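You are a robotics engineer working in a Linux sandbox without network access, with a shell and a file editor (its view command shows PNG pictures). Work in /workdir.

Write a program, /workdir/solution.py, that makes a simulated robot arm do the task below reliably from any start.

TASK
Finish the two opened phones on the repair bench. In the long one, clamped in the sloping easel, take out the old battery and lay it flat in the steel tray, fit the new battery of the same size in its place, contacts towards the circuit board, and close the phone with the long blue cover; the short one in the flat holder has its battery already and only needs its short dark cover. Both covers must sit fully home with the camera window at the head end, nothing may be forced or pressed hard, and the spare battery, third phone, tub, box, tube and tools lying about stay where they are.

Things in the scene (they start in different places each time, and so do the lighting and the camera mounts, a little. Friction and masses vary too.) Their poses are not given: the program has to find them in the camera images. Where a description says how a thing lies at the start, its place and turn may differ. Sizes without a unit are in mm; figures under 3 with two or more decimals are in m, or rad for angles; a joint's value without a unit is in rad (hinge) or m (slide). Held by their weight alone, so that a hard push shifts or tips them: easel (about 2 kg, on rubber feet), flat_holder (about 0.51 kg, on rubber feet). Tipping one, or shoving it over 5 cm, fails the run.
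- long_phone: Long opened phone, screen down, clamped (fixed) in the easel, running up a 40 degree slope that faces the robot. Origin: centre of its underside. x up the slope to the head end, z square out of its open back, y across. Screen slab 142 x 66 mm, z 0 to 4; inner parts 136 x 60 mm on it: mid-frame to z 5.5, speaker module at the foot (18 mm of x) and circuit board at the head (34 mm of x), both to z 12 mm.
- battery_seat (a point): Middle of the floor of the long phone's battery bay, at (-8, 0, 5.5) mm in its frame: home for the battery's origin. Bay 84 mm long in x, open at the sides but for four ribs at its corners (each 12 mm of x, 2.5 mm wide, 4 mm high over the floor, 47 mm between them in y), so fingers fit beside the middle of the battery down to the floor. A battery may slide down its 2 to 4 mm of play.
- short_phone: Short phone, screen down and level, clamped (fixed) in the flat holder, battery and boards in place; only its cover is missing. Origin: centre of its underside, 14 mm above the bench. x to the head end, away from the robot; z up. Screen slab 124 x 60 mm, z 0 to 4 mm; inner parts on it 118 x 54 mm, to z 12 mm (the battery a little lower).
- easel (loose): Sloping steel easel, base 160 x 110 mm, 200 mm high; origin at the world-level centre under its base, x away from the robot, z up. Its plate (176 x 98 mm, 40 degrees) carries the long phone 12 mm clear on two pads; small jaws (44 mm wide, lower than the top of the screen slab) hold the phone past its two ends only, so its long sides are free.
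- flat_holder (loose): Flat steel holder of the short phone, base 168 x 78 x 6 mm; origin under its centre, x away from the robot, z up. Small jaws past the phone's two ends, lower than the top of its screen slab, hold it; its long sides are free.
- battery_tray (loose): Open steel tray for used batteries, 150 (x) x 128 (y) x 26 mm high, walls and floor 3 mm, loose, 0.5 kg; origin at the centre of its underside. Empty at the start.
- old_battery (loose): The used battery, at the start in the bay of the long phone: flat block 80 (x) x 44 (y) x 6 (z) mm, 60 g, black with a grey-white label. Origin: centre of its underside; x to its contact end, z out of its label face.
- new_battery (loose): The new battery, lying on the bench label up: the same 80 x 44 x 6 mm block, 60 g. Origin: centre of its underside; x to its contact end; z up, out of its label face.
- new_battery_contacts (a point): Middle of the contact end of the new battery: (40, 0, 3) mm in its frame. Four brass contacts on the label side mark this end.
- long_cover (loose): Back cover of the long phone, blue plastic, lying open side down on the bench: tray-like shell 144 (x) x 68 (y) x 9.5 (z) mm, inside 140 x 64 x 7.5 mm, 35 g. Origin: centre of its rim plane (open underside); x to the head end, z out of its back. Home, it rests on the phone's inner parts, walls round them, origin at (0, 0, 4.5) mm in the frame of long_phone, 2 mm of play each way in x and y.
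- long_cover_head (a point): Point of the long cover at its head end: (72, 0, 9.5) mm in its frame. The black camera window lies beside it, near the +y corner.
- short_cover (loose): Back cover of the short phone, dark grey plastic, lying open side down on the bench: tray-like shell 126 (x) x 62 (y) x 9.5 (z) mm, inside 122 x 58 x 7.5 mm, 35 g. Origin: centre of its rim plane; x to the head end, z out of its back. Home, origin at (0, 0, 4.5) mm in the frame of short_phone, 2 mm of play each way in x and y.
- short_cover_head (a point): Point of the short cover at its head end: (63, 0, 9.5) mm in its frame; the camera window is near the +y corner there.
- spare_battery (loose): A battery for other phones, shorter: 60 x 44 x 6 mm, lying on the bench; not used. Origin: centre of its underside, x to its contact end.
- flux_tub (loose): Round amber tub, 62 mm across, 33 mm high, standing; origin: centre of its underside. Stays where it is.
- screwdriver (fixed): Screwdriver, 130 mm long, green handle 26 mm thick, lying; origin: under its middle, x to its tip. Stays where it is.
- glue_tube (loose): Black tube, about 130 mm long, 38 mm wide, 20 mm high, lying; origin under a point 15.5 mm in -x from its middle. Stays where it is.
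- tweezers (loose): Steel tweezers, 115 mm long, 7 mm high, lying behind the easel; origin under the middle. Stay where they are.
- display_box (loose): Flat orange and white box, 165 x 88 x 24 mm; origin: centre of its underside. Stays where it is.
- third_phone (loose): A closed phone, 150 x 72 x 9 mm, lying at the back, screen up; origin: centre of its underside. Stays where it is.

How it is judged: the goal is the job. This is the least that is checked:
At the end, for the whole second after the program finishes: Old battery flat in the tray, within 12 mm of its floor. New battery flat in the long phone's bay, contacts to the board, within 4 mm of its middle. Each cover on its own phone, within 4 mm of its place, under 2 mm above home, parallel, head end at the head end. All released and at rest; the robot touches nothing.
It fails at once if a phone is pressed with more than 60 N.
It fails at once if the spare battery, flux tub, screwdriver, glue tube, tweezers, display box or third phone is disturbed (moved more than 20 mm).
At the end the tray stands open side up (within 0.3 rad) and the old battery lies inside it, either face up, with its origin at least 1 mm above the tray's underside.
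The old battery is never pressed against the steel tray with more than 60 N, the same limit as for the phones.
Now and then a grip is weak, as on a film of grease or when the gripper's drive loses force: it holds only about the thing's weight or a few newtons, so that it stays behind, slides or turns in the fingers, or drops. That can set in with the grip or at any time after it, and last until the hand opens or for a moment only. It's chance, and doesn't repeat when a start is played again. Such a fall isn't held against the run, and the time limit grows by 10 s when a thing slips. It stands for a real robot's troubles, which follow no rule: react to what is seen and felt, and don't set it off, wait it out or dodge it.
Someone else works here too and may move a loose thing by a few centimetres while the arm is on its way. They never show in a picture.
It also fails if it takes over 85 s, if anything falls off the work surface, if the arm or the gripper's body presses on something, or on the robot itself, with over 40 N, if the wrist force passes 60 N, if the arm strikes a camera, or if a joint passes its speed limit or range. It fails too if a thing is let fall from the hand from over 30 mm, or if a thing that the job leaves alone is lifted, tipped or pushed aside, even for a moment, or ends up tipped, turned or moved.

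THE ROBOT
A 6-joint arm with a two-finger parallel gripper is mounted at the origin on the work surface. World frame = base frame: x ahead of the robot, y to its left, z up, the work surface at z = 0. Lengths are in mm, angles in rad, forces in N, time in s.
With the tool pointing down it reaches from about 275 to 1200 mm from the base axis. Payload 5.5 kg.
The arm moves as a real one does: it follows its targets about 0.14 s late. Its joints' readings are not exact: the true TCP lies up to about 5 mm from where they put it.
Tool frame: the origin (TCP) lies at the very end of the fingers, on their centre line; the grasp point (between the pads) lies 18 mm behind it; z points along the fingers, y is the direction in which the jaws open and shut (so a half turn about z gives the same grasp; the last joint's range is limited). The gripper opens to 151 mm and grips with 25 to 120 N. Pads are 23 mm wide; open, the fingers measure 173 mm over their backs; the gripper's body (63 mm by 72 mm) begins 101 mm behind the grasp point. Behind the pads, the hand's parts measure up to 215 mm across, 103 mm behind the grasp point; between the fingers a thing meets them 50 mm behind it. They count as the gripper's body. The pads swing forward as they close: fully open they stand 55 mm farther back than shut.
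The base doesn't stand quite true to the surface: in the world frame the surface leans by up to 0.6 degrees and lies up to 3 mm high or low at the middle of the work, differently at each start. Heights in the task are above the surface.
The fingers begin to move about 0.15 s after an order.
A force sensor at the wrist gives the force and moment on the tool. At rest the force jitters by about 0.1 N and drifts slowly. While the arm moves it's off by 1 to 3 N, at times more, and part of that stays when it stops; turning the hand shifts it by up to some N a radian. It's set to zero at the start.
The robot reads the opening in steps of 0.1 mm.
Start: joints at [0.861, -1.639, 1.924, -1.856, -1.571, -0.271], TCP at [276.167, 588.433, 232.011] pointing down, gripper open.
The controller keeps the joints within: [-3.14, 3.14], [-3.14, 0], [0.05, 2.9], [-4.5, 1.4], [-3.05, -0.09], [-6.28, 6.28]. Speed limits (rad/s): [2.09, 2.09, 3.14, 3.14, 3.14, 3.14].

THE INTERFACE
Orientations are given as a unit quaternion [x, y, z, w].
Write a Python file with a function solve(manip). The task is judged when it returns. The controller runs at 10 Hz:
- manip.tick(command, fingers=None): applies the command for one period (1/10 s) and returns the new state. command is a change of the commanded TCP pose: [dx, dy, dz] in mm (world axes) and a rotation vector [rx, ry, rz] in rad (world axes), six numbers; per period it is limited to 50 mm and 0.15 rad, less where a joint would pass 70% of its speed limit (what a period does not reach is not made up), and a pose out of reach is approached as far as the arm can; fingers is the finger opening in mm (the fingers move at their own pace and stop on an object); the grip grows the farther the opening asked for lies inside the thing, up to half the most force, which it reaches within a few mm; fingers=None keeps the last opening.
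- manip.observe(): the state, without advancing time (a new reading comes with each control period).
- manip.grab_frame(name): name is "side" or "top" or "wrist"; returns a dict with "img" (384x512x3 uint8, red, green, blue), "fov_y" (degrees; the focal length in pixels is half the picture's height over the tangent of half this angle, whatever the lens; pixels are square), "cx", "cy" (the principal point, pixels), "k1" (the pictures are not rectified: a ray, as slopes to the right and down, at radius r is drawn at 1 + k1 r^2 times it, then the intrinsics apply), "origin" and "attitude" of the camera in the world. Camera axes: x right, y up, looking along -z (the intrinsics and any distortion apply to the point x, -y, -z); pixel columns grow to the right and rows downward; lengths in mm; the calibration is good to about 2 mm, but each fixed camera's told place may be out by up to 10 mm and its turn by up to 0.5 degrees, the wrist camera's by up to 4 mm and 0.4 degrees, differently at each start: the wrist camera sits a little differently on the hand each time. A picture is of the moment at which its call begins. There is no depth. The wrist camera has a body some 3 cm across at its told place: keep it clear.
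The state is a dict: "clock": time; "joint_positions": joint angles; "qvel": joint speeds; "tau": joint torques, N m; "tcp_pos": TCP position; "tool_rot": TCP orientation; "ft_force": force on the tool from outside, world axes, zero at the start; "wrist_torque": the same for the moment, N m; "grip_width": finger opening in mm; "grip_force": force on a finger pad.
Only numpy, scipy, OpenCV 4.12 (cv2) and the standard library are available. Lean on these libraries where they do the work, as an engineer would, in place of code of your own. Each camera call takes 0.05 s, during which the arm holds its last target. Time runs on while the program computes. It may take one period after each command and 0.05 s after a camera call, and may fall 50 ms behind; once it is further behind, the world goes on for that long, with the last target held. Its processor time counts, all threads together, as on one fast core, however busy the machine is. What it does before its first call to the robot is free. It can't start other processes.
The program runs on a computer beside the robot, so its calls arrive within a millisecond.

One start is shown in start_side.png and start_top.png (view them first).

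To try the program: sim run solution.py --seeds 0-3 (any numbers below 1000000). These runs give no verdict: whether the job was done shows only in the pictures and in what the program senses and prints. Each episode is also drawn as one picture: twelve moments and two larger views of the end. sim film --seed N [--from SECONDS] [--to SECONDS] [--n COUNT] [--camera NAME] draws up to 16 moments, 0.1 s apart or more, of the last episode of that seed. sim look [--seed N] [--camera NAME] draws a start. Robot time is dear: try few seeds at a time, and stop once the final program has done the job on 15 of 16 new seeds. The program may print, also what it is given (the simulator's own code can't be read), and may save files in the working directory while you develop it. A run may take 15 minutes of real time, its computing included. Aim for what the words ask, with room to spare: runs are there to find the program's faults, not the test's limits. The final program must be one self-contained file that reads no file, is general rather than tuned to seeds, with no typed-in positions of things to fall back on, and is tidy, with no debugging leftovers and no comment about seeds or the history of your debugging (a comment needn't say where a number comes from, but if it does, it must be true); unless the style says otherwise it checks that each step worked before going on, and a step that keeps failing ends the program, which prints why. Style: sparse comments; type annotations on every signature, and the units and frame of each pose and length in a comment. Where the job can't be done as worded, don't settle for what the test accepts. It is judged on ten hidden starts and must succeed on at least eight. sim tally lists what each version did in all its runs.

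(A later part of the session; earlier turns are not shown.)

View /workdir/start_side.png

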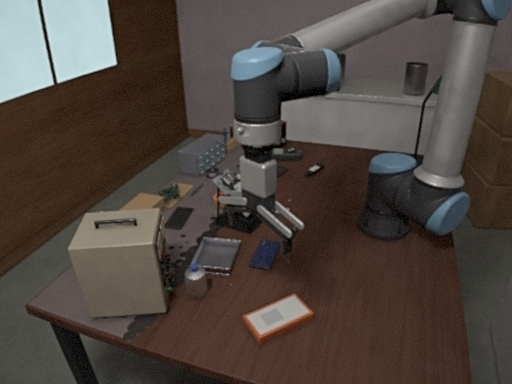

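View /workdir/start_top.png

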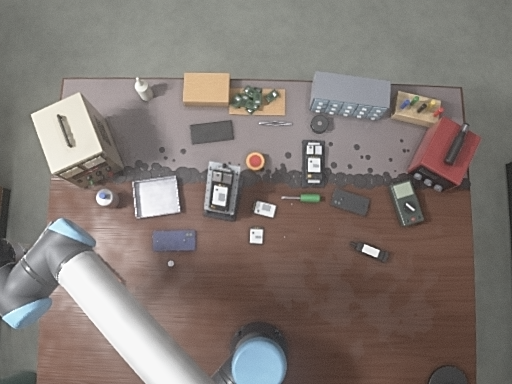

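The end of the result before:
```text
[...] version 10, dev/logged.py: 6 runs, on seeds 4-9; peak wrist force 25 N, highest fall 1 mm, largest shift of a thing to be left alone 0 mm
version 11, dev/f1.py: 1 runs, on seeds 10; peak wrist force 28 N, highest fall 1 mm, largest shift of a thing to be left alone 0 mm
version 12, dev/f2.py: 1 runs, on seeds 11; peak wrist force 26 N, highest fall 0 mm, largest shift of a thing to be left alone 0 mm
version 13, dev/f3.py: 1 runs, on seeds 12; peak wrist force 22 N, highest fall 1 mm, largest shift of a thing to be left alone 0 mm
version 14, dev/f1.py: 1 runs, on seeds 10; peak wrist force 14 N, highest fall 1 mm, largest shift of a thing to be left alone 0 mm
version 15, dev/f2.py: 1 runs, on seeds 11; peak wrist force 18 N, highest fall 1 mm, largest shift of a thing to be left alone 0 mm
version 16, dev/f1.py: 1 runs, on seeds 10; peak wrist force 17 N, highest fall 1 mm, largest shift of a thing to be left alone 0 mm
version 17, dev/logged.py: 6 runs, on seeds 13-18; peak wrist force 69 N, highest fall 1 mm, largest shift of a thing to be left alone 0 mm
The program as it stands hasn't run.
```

```bash
cd /workdir && sed -n 291,560p solution.py
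```

```bash
cd /workdir && sed -n 560,800p solution.py
```

View /workdir/pics/film_34_14.png

View /workdir/pics/look_14.png

```text
        for _ in range(count):
            _, strength, _, (col, row) = cv2.minMaxLoc(best)
            poses.append((strength, plane @ shift((col - nx) * cell, (row - ny) * cell)
                          @ turn(z=best_yaw[row, col]) @ model.lean))
            cv2.circle(best, (col, row), int(45 / cell), -1.0, -1)
        return poses


def fit(views: Sequence[View], model: Model, guess: Pose, spread: Array,
        reaches: Sequence[float] = (5, 3, 2, 1.5)) -> Fit:
    """Refine a pose on the pictures' edges, searching `reaches` pixels from the model's.

    Besides the pose, it estimates by how many pixels marks and each side's outline look too big.
    """
    points, kind = model.edges[:, :3], model.edges[:, 6]
    sides = model.edges[:, 3:5] @ np.array([(1, -1, 0, 0), (0, 0, 1, -1)]) > 0.99
    swell = np.c_[0.1 * (kind == MARK), 0.25 * sides * (kind == OUTLINE)[:, None]]
    upright = guess @ model.lean.T

    def posed(v: Array) -> Pose:
        return upright @ shift(*v[:3] * spread[:3]) @ turn(*v[3:6] * spread[3:]) @ model.lean

    def miss(v: Array) -> Array:
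        world = apply(posed(v), points)
        pixels = np.array([view.project(world) for view in views])
        return ((pixels - edge) * across).sum(2) + BLOOM + swell @ v[6:]

    def cost(v: Array) -> Array:
        error = miss(v)[found] / (0.2 * reach)
        return np.r_[0.6 * np.sign(error) * np.sqrt(np.log1p(error * error)), v]

    v = np.zeros(11)
    for reach in reaches:
        edge, across, found, seen = map(
            np.array, zip(*(view.find_edges(model, posed(v), reach) for view in views)))
        if found.sum() < 20:
            return Fit(guess, 0.0, 0.0)
        v = least_squares(cost, v, method="lm", max_nfev=50, ftol=1e-3).x
    hits = (found * np.exp(-0.5 * (miss(v) / np.where(kind == RIM, 1.2, 0.6)) ** 2))[-1]
    in_sight = [side for side in sides.T & seen[-1] if side.sum() > 5]
    return Fit(posed(v), hits.sum() / max(seen[-1].sum(), 0.3 * len(kind)),
               min((hits[side].mean() for side in in_sight), default=0.0))


def vivid(colour: Array) -> Array:
    """Stronger colours at the same grey level: a dark cover is as bright as the bench."""
    return 3 * colour - 2 * colour.mean(-1, keepdims=True)


def chroma(colour: Array) -> Array:
    """Red and blue less green, as shares of the brightness."""
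    return (colour[..., ::2] - colour[..., 1:2]) / (colour.sum(-1, keepdims=True) + 15)


def likeness(colour: Array, model: Model) -> Array:
    """How well colours match a model's plain face, 0 to 1."""
    tint = np.array(model.tint or (0, 0), np.float32)
    grey = np.maximum(colour.mean(-1), 1)
    return (np.exp(-(((chroma(colour) - tint) / (0.045 + 0.3 * abs(tint))) ** 2).sum(-1))
            / (1 + (model.grey[0] / grey) ** 6 + (grey / model.grey[1]) ** 6))


def feature_maps(colour: Array, seen: Array, model: Model) -> list[Array]:
    """Signed edges (2 maps), unsigned edges (2) and plain colour, of a rectified picture."""
    gx, gy = (cv2.Sobel(vivid(colour), cv2.CV_32F, *d, scale=1 / 8) for d in ((1, 0), (0, 1)))
    fall = -(gx + 1j * gy).mean(2)
    fall /= np.abs(fall) + 15
    line = ((gx + 1j * gy) ** 2).mean(2)
    line /= np.abs(line) + 30
    tint = likeness(colour, model) / (1 + (gx * gx + gy * gy).mean(2) / 150)
    seen = cv2.erode(seen.astype(np.float32), None)
    return [cv2.GaussianBlur(m.astype(np.float32) * seen, (0, 0), 0.7)
            for m in (fall.real, fall.imag, line.real, line.imag, tint)]


def feature_kernels(model: Model, yaw: float, eye: Array, cell: float, margin: int) -> Array:
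    """What feature_maps should show of a model seen from `eye` (mm, frame of the plane)."""
    pose = shift(z=-model.size[2]) @ turn(z=yaw) @ model.lean
    kernels = np.zeros((5, 2 * margin + 1, 2 * margin + 1), np.float32)

    def paint(layer: int, points: Array, weight: Array) -> None:
        ray = apply(pose, points) - eye
        col, row = ((eye - ray * eye[2] / ray[:, 2:])[:, :2] / cell + margin).T
        cells = np.clip(np.round([row, col]).astype(int), 0, 2 * margin)
        np.add.at(kernels[layer], tuple(cells), weight)

    edges = np.vstack([model.edges, model.hints])
    normal = (edges[:, 3] + 1j * edges[:, 4]) * np.exp(1j * yaw)
    mark = edges[:, 6] == MARK
    for layer, weight in enumerate((normal.real * mark, normal.imag * mark,
                                    (normal ** 2).real * ~mark, (normal ** 2).imag * ~mark)):
        paint(layer, edges[:, :3], weight)
    if model.tint is not None:
        outline = edges[:, 6] == OUTLINE
        for outward, weight in ((-22, 0.4 * ~mark), (-7, 0.6 * outline), (7, -1.0 * outline)):
            paint(4, edges[:, :3] + outward * edges[:, 3:6], weight)
    return kernels


def survey(top: View, model: Model) -> list[Pose]:
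    """Likely poses, best first, over the part of the bench that the arm reaches."""
    yaws = np.arange(-model.yaw_range, model.yaw_range, np.pi / 24)
    found = top.search(model, shift(580, 0, model.rest), (330, 600), yaws, cell=3.3, count=6)
    flat = np.array([6, 6, 0.5, 0.001, 0.001, 0.1])
    face = model.edges[model.edges[:, 6] != MARK]
    face = face[None, :, :3] - 9 * face[None, :, 3:6]  # mm, a ring inside the outline
    ranked = []
    for strength, pose in found:
        result = fit([top], model, pose, flat, (1.5, 1.5))
        if model.tint is not None:
            strength *= 0.2 + likeness(top.sample(top.project(apply(pose, face)))[0], model).mean()
        ranked.append((strength * (0.5 + result.weakest), result.pose))
    return [pose for _, pose in sorted(ranked, key=lambda pair: -pair[0])]


def best_of(*fits: Fit) -> Fit:
    return max(fits, key=lambda result: result.score)


def locate(view: View, model: Model, guess: Pose, spread: Array, reach: float,
           taken: Sequence[Pose]) -> Fit:
    """Fit a thing that rests as `guess` does, within `reach` mm of it and not at a taken place."""
    def free(pose: Pose) -> bool:
        return all(distance(pose, other) > 38 for other in taken)

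    fits = [fit([view], model, guess, spread)]
    if fits[0].score < 0.85 or not free(fits[0].pose):
        yaws = np.arange(-model.yaw_range, model.yaw_range, np.pi / 20)
        found = view.search(model, guess @ model.lean.T, (reach, reach), yaws, cell=2.5, count=3)
        found = [(strength, pose) for strength, pose in found if free(pose)]
        fits += [fit([view], model, pose, spread, (7, 5, 3, 2, 1.5))
                 for strength, pose in found if strength > 0.7 * found[0][0]]
        if model.yaw_range == np.pi:
            fits.append(fit([view], model, best_of(*fits).pose @ turn(z=np.pi), spread))
    return best_of(Fit(guess, 0.0, 0.0), *(result for result in fits if free(result.pose)))


def tilt_between(a: Pose, b: Pose) -> float:
    return float(np.arccos(min(1.0, a[:3, 2] @ b[:3, 2])))


# ---------------------------------------------------------------- arm
# UR10e Denavit-Hartenberg rows: d, a (mm), alpha (rad).
LINKS = [shift(a, 0, d) @ turn(x=alpha) for d, a, alpha in (
    (180.7, 0, np.pi / 2), (0, -612.7, 0), (0, -571.55, 0),
    (174.15, 0, np.pi / 2), (119.85, 0, -np.pi / 2), (116.55, 0, 0))]
JOINT_STEP = 0.06 * np.array([2.09, 2.09, 3.14, 3.14, 3.14, 3.14])  # rad a period
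CRUISE = 60.0  # mm, least world height of the TCP on its way across the bench
TOUCH_STEP = 0.4  # mm a period
TOUCH_FORCE = 2.5


def swing(opening: float) -> float:
    """How far the fingertips stand behind the TCP at an opening, mm."""
    return float(80 - np.sqrt(80 ** 2 - (opening / 2) ** 2))


def hand_hulls(opening: float) -> list[Array]:
    """Corners of the hand's convex parts, mm, tool frame."""
    y, z = opening / 2, -swing(opening)
    pad = [(12, y, z), (-12, y, z), (12, y + 8, z), (-12, y, z - 45), (12, y + 16, z - 45)]
    link = [(20, y + 10, z - 48), (20, y + 39, z - 48), (-18, y + 39, z - 48), (0, y, z - 40),
            (0, 5, -125), (20, 42, -135), (-20, 42, -130)]
    body = [(x, side, h) for x, h in ((13, -119), (-13, -119), (20, -190)) for side in (-40, 40)]
    return [np.array(body, float)] + [np.array(part) * (1, side, 1)
                                      for part in (pad, link) for side in (-1, 1)]


def jacobian(joints: Array, tcp: Array) -> Array:
    """World twist (mm, rad) of the point `tcp` (mm, world) per rad of each joint."""
    frame, columns = turn(z=np.pi), []
    for angle, link in zip(joints, LINKS):
        columns.append((frame[:3, 2], tcp - frame[:3, 3]))
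        frame = frame @ turn(z=angle) @ link
    axes, arms = np.swapaxes(columns, 0, 1)
    return np.c_[np.cross(axes, arms), axes].T


class Arm:
    def __init__(self, manip: Any) -> None:
        self.manip = manip
        self.state = manip.observe()
        self.target = self.tool  # commanded TCP pose
        self.load: Optional[Model] = None
        self.hold = shift()  # the load's pose in the tool frame
        self.mount = shift()  # correction to the wrist camera's told pose, tool frame
        self.easel: Optional[Pose] = None  # level frame at the long phone's origin

    @property
    def tool(self) -> Pose:
        return from_quat(self.state["tcp_pos"], self.state["tool_rot"])

    def step(self, target: Pose, opening: Optional[float] = None) -> None:
        """Command a TCP pose, and an opening in mm, for one period."""
        self.state = self.manip.tick(twist(self.target, target).tolist(), opening)
        self.target = target
        if self.load is not None and self.state["grip_width"] < self.load.size[1] - 8:
            self.load = None
            raise Dropped("it slipped out of the fingers")

    def settle(self, tolerance: float = 0.5) -> None:
        """Wait until the TCP is within `tolerance` mm of its target."""
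        for _ in range(10):
            error = twist(self.tool, self.target)
            if np.linalg.norm(error[:3]) + 200 * np.linalg.norm(error[3:]) < tolerance:
                return
            self.step(self.target)
        if distance(self.tool, self.target) > 3:
            self.target = self.tool
            raise Setback("the arm did not reach its target")

    def follow(self, path: list[Pose], speed: float, opening: Optional[float] = None) -> None:
        """Run along closely spaced poses at up to `speed` mm a period."""
        joints, times = np.array(self.state["joint_positions"]), [0.0]
        for a, b in zip(path, path[1:]):
            move = twist(a, b)
            change = np.linalg.solve(jacobian(joints, a[:3, 3]), move)
            joints += change
            times.append(times[-1] + max(
                np.linalg.norm(move[:3]) / speed, abs(move[2]) / 25,
                np.linalg.norm(move[3:]) / 0.145, *np.abs(change) / JOINT_STEP, 1e-6))
        pace = np.convolve(np.ones(int(np.ceil(times[-1]))), np.ones(3 if times[-1] > 3 else 2))
        clock = np.minimum(np.cumsum(pace) / pace.sum() * times[-1], times[-1])
        poses = np.array(path)
        attitudes = Slerp(times, Rotation.from_matrix(poses[:, :3, :3]))(clock).as_quat()
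        for t, quat in zip(clock, attitudes):
            self.step(from_quat([np.interp(t, times, p) for p in poses[:, :3, 3].T], quat), opening)

    def line(self, goal: Pose, count: int) -> list[Pose]:
        """Straight path to a TCP pose, turning the way that keeps the last joint in range."""
        start, part = self.target, np.linspace(0, 1, count)
        yaw = wrap(heading(goal) - heading(start))
        base = np.arctan2(goal[1, 3], goal[0, 3]) - np.arctan2(start[1, 3], start[0, 3])
        if abs(self.state["joint_positions"][5] + base - yaw) > 5.2:
            yaw -= np.sign(yaw) * 2 * np.pi
        tilt = twist(start, turn(z=-yaw) @ goal)[3:]
        return [shift(*(1 - s) * start[:3, 3] + s * goal[:3, 3]) @ turn(z=s * yaw)
                @ turn(*s * tilt) @ shift(*-start[:3, 3]) @ start for s in part]

    def move(self, goal: Pose, speed: float = 15.0) -> None:
        """Go straight to a TCP pose at up to `speed` mm a period."""
        self.follow(self.line(goal, 5), speed)

    def headroom(self, tool: Pose) -> float:
        """How far (mm) a TCP pose must be raised for hand, camera and load to clear the easel."""
        if self.easel is None:
            return 0.0
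        points = [*hand_hulls(85), np.array([(100, y, -210) for y in (-30, 5)])]  # mm, tool frame
        if self.load is not None:
            points.append(apply(self.hold, self.load.corners()))
        x, y, z = apply(between(self.easel, tool), np.vstack(points)).T  # mm, easel's level frame
        over = (np.abs(x) < 100) & (np.abs(y) < 78)
        roof = np.tan(SLOPE) * np.clip(x, -70, 70) + 32
        return float(np.max((roof - z)[over], initial=0.0))

    def travel(self, goal: Pose, opening: Optional[float] = None) -> None:
        """Go to a TCP pose, arching over the things on the bench and the easel."""
        path = self.line(goal, 25)
        part = np.linspace(0, 1, len(path))
        height = np.array([pose[2, 3] for pose in path])
        floor = CRUISE if distance(self.target, goal) > 90 else -np.inf
        need = np.maximum(height + [self.headroom(pose) for pose in path], floor)
        hull = ConvexHull(np.c_[np.r_[part, 0, 1], np.r_[need, -100, -100]])
        ridge = np.sort(hull.vertices[hull.vertices < len(path)])
        lift = np.interp(part, part[ridge], need[ridge]) - height
        arch = [shift(z=z) @ pose for z, pose in zip(lift, path)]
        self.follow([path[0], *arch, path[-1]], 45.0, opening)

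    def touch(self, direction: Array, depth: float) -> Optional[Pose]:
        """Creep up to `depth` mm along a world direction; the TCP pose at contact, if any."""
```

```text
        """Creep up to `depth` mm along a world direction; the TCP pose at contact, if any."""
        self.settle(0.4)
        calm = np.array(self.state["ft_force"])
        for _ in range(int(depth / TOUCH_STEP) + 2):
            self.step(shift(*direction * TOUCH_STEP) @ self.target)
            force = self.state["ft_force"] - calm
            if -force @ direction > TOUCH_FORCE or np.linalg.norm(force) > 3 * TOUCH_FORCE:
                contact = self.tool
                self.step(shift(*-1.2 * direction) @ contact)
                return contact
            calm += 0.15 * force
        return None

    def set_fingers(self, opening: float) -> float:
        """Open or close, and wait for the fingers to stop; the opening reached, mm."""
        for count in range(15):
            before = self.state["grip_width"]
            self.step(self.target, opening)
            width = self.state["grip_width"]
            if abs(width - opening) < 1 or (count > 1 and abs(width - before) < 0.3):
                break
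        return float(self.state["grip_width"])

    def look(self) -> View:
        self.settle()
        self.state = self.manip.observe()
        tool = self.tool
        view = View(self.manip.grab_frame("wrist"), tool @ self.mount @ np.linalg.inv(tool))
        for hull in hand_hulls(self.state["grip_width"]):
            view.hide(apply(tool, hull))
        return view


# ---------------------------------------------------------------- the job
TIP_GAP = 0.8  # mm, fingertips above the underside of a gripped part
SQUEEZE = 3.5  # mm by which the opening reads less than a gripped part's width
NUDGES = ((0, 0), (-1.5, 0), (1.5, 0), (0, -1.3), (0, 1.3))  # mm, x and y in the seat's frame


@dataclass(eq=False)
class Thing:
    name: str
    model: Model
    pose: Pose  # last known
    felt: bool = False  # its height is known by touch
    lost: bool = False  # it has fallen, and `pose` is a mere guess
    view: Optional[View] = None  # the wrist picture that last showed it
    spot: Pose = field(init=False)  # free place on the bench from which it was lifted

    def __post_init__(self) -> None:
        self.spot = self.pose


def count_inside(points: Array, centre: Array, half: Array) -> int:
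    """Number of points within a rectangle, all in the x and y of one frame, mm."""
    return int((np.abs(points[:, :2] - centre) < half).all(1).sum())


def grip_limit(model: Model) -> float:
    """How far from its middle (mm, along x) a part may be held and still be fitted."""
    return 11.0 if model is BATTERY else 30.0


def plan_grasp(view: View, part: Thing, screwdriver: Pose, opening: float) -> tuple[float, Array]:
    """Where to grip a part on the bench, and how far to slide it to be clear of the screwdriver.

    Returns the grip's x and the slide's x and y, mm, in the part's frame.
    """
    half = np.array(part.model.size[:2]) / 2
    x, y = np.meshgrid(*[np.arange(-120, 121, 3.0)] * 2)
    grid = np.dstack([x, y, 0 * x + 5])
    colour, seen = view.sample(view.project(apply(part.pose, grid)))
    wood = (np.abs(chroma(colour) - (0.11, -0.035)) < (0.08, 0.06)).all(2)
    clutter = grid[seen & ~wood & (np.abs(grid[..., :2]) > half + 3).any(2)]
    shaft, handle = (apply(between(part.pose, screwdriver), p) for p in (SHAFT, HANDLE))
    solid = np.vstack([shaft, handle])

    def under_pads(points: Array, at: Array, outer: float) -> int:
        size = np.array([19, (outer - half[1]) / 2])
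        return sum(count_inside(points, at + (0, side * (half[1] + size[1])), size)
                   for side in (-1, 1))

    def pad_cost(at: Array, outer: float) -> int:
        return under_pads(clutter, at, outer) + 300 * under_pads(solid, at, outer)

    outer, limit = opening / 2 + 12, grip_limit(part.model)
    grip = min((np.array([x, 0.0]) for x in np.linspace(-0.8, 0.8, 19) * half[0]),
               key=lambda at: pad_cost(at, outer) + 0.5 * abs(at[0]) + 200 * (abs(at[0]) > limit))
    slides = []
    for angle in np.arange(16) * np.pi / 8:
        cost = 0.0
        for length in range(0, 120, 3):
            slide = length * np.array([np.cos(angle), np.sin(angle)])
            cost += (3 + pad_cost(grip + slide, half[1] + 10) + count_inside(clutter, slide, half)
                     + 300 * count_inside(handle, slide, half + 2))
            regrip_blocked = abs(grip[0]) > limit and pad_cost(slide, outer + 4) >= 300
            if not regrip_blocked and not count_inside(shaft, slide, half + 5):
                slides.append((cost, slide))
                break
    return float(grip[0]), min(slides, key=lambda pair: pair[0])[1]


class Job:
    def __init__(self, manip: Any) -> None:
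        self.arm = Arm(manip)
        self.park = self.arm.tool
        self.touches = 0  # touches that have gone into the z of arm.mount
        self.centred = False  # whether its y and yaw are known
        self.hold_felt = False  # whether the load's height in the fingers was set by touch
        self.bench: list[float] = []  # mm, world heights at which the bench was felt
        self.things: list[Thing] = []
        top = View(manip.grab_frame("top"), shift())
        self.long_phone = self.add(top, "long phone", LONG_PHONE)
        self.arm.easel = level(self.long_phone.pose)
        self.short_phone = self.add(top, "short phone", SHORT_PHONE)
        self.tray = self.add(top, "tray", TRAY)
        self.long_cover = self.add(top, "long cover", LONG_COVER)
        self.short_cover = self.add(top, "short cover", SHORT_COVER)
        self.new_battery = self.add(top, "new battery", BATTERY)
        self.screwdriver = Thing("screwdriver", SCREWDRIVER, survey(top, SCREWDRIVER)[0])
        self.old_battery = Thing("old battery", BATTERY, self.long_phone.pose @ BATTERY_SEAT)
        self.things.append(self.old_battery)

    def run(self) -> None:
        # The short cover goes first: its pick, on the open bench, calibrates the wrist camera.
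        self.transfer(self.short_cover, self.short_phone, COVER_SEAT)
        self.tray.pose, self.tray.felt = level(self.tray.pose, np.mean(self.bench)), True
        self.find(self.long_phone)
        self.old_battery.pose = self.long_phone.pose @ BATTERY_SEAT
        self.transfer(self.old_battery, self.tray, TRAY_FLOOR)
        self.transfer(self.new_battery, self.long_phone, BATTERY_SEAT)
        self.transfer(self.long_cover, self.long_phone, COVER_SEAT)

    def transfer(self, part: Thing, base: Thing, seat: Pose) -> None:
        """Bring a part to a seat (in the frame of `base`) and see that it lies there."""
        arm, reason = self.arm, ""
        for _ in range(7):
            try:
                if arm.load is None:
                    view = self.find(part)
                    if self.seated(part, base, seat):
                        break
                    self.pick(part, view)
                self.approach(part, base, seat)
                if base is self.tray:
                    self.lay(part, shift(*(base.pose @ seat)[:3, 3]), 9.0)
                else:
                    self.insert(part, base, seat)
                if self.observe(part, arm.look()) and self.seated(part, base, seat):
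                    break
                raise Setback("it is not seen lying in its place")
            except Setback as setback:
                reason = str(setback)
                print(f"{arm.state['clock']:.1f} s, {part.name}: {reason}")
                if isinstance(setback, Dropped) and distance(arm.tool, part.pose) > 50:
                    home = base.pose @ seat
                    part.pose = home if distance(arm.tool, home) < 90 else level(arm.tool, 0.0)
                    part.lost = True
        else:
            raise Failure(f"gave up on the {part.name}: {reason}")
        x, y = between(base.pose @ seat, part.pose)[:2, 3]
        print(f"{arm.state['clock']:.1f} s, {part.name}: in place, {x:+.1f} and {y:+.1f} mm from "
              f"the middle of its seat")

    def seated(self, part: Thing, base: Thing, seat: Pose) -> bool:
        """Whether every corner of a part is within the seat's play, give or take the camera."""
        local = between(base.pose @ seat, part.pose)
        corners = part.model.corners()[::2]
        x, y, z = (apply(local, corners) - corners).T  # mm, seat's frame
        if base is self.tray:
            return bool(np.abs(local[:2, 3]).max() < 55 and z.max() < 12)
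        return bool(np.abs(y).max() < (2.2 if part.model is BATTERY else 2.9)
                    and (-4.6 if base is self.long_phone else -3.0) < x.min() and x.max() < 3.0
                    and z.max() < (2.5 if base.felt else 4.0))

    # ------------------------------------------------------------ finding

    def vacant(self, top: View, model: Model, others: list[Thing]) -> list[Pose]:
        """Poses from the top camera that do not coincide with another thing in its picture."""
        taken = [top.project(thing.pose[:3, 3]) for thing in others]
        return [pose for pose in survey(top, model)
                if all(np.linalg.norm(top.project(pose[:3, 3]) - p) > 15 for p in taken)]

    def add(self, top: View, name: str, model: Model) -> Thing:
        poses = self.vacant(top, model, self.things)
        if not poses:
            raise Failure(f"the top camera does not show the {name}")
        self.things.append(Thing(name, model, poses[0]))
        return self.things[-1]

    def observe(self, thing: Thing, view: View) -> bool:
        """Update a thing's pose from a wrist picture, if it shows near where it was."""
        model, guess = thing.model, thing.pose
        if model.rest or guess[2, 2] > 0.999:
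            guess = level(guess) @ model.lean
        guesses = [guess]
        if thing.lost:  # it may lie on top of something, or on the easel
            guesses.append(shift(z=22) @ guess)
            if distance(guess, self.long_phone.pose) < 260:
                guesses.append(self.long_phone.pose @ shift(z=8))
        spread = FELT if thing.felt else RESTING
        twins = [other.pose for other in self.things if other is not thing and other.model is model]
        for guess in guesses:
            best = locate(view, model, guess, spread, 140.0 if thing.lost else 70.0, twins)
            if model in PARTS and best.score > 0.3:
                askew = fit([view], model, best.pose, ASKEW, (7, 5, 3, 2, 1.5))
                if askew.score > best.score + 0.08 and tilt_between(askew.pose, best.pose) > 0.06:
                    best = askew
            if best.score >= model.enough:
                break
        else:
            return False
        if thing.view is not None and np.hypot(*between(thing.pose, best.pose)[:2, 3]) < 2:
            best = fit([thing.view, view], model, best.pose, spread, (2, 1.5))
        thing.pose, thing.view, thing.lost = best.pose, view, False
        if thing is self.long_phone:
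            self.arm.easel = level(thing.pose)
        return True

    def look_at(self, pose: Pose, height: float, opening: Optional[float] = None) -> View:
        """Take a picture from `height` mm over a pose, with the fingers out of the way."""
        arm = self.arm
        goal = pose @ shift(-45, 0, height) @ FLIP
        goal[:2, 3] *= max(1.0, 300 / np.hypot(*goal[:2, 3]))
        arm.travel(shift(z=arm.headroom(goal)) @ goal, opening)
        return arm.look()

    def guesses(self, thing: Thing) -> Iterator[tuple[Pose, float]]:
        """Poses and heights (mm) to look from: where it was, then as the top camera suggests."""
        arm = self.arm
        yield thing.pose, 150.0 if thing.lost else 70.0
        if thing.model in PARTS and thing.pose[2, 2] < 0.9:
            thing.lost = True
            yield level(self.long_phone.pose, 0.0) @ shift(-150), 150.0
        arm.travel(shift(z=max(0.0, self.park[2, 3] - arm.target[2, 3])) @ arm.target)
        arm.travel(self.park)
        arm.settle(5.0)
        top = View(arm.manip.grab_frame("top"), shift())
        for pose in self.vacant(top, thing.model, [t for t in self.things if t is not thing])[:3]:
            yield level(pose, thing.pose[2, 3] if thing.felt else None) @ thing.model.lean, 130.0
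```

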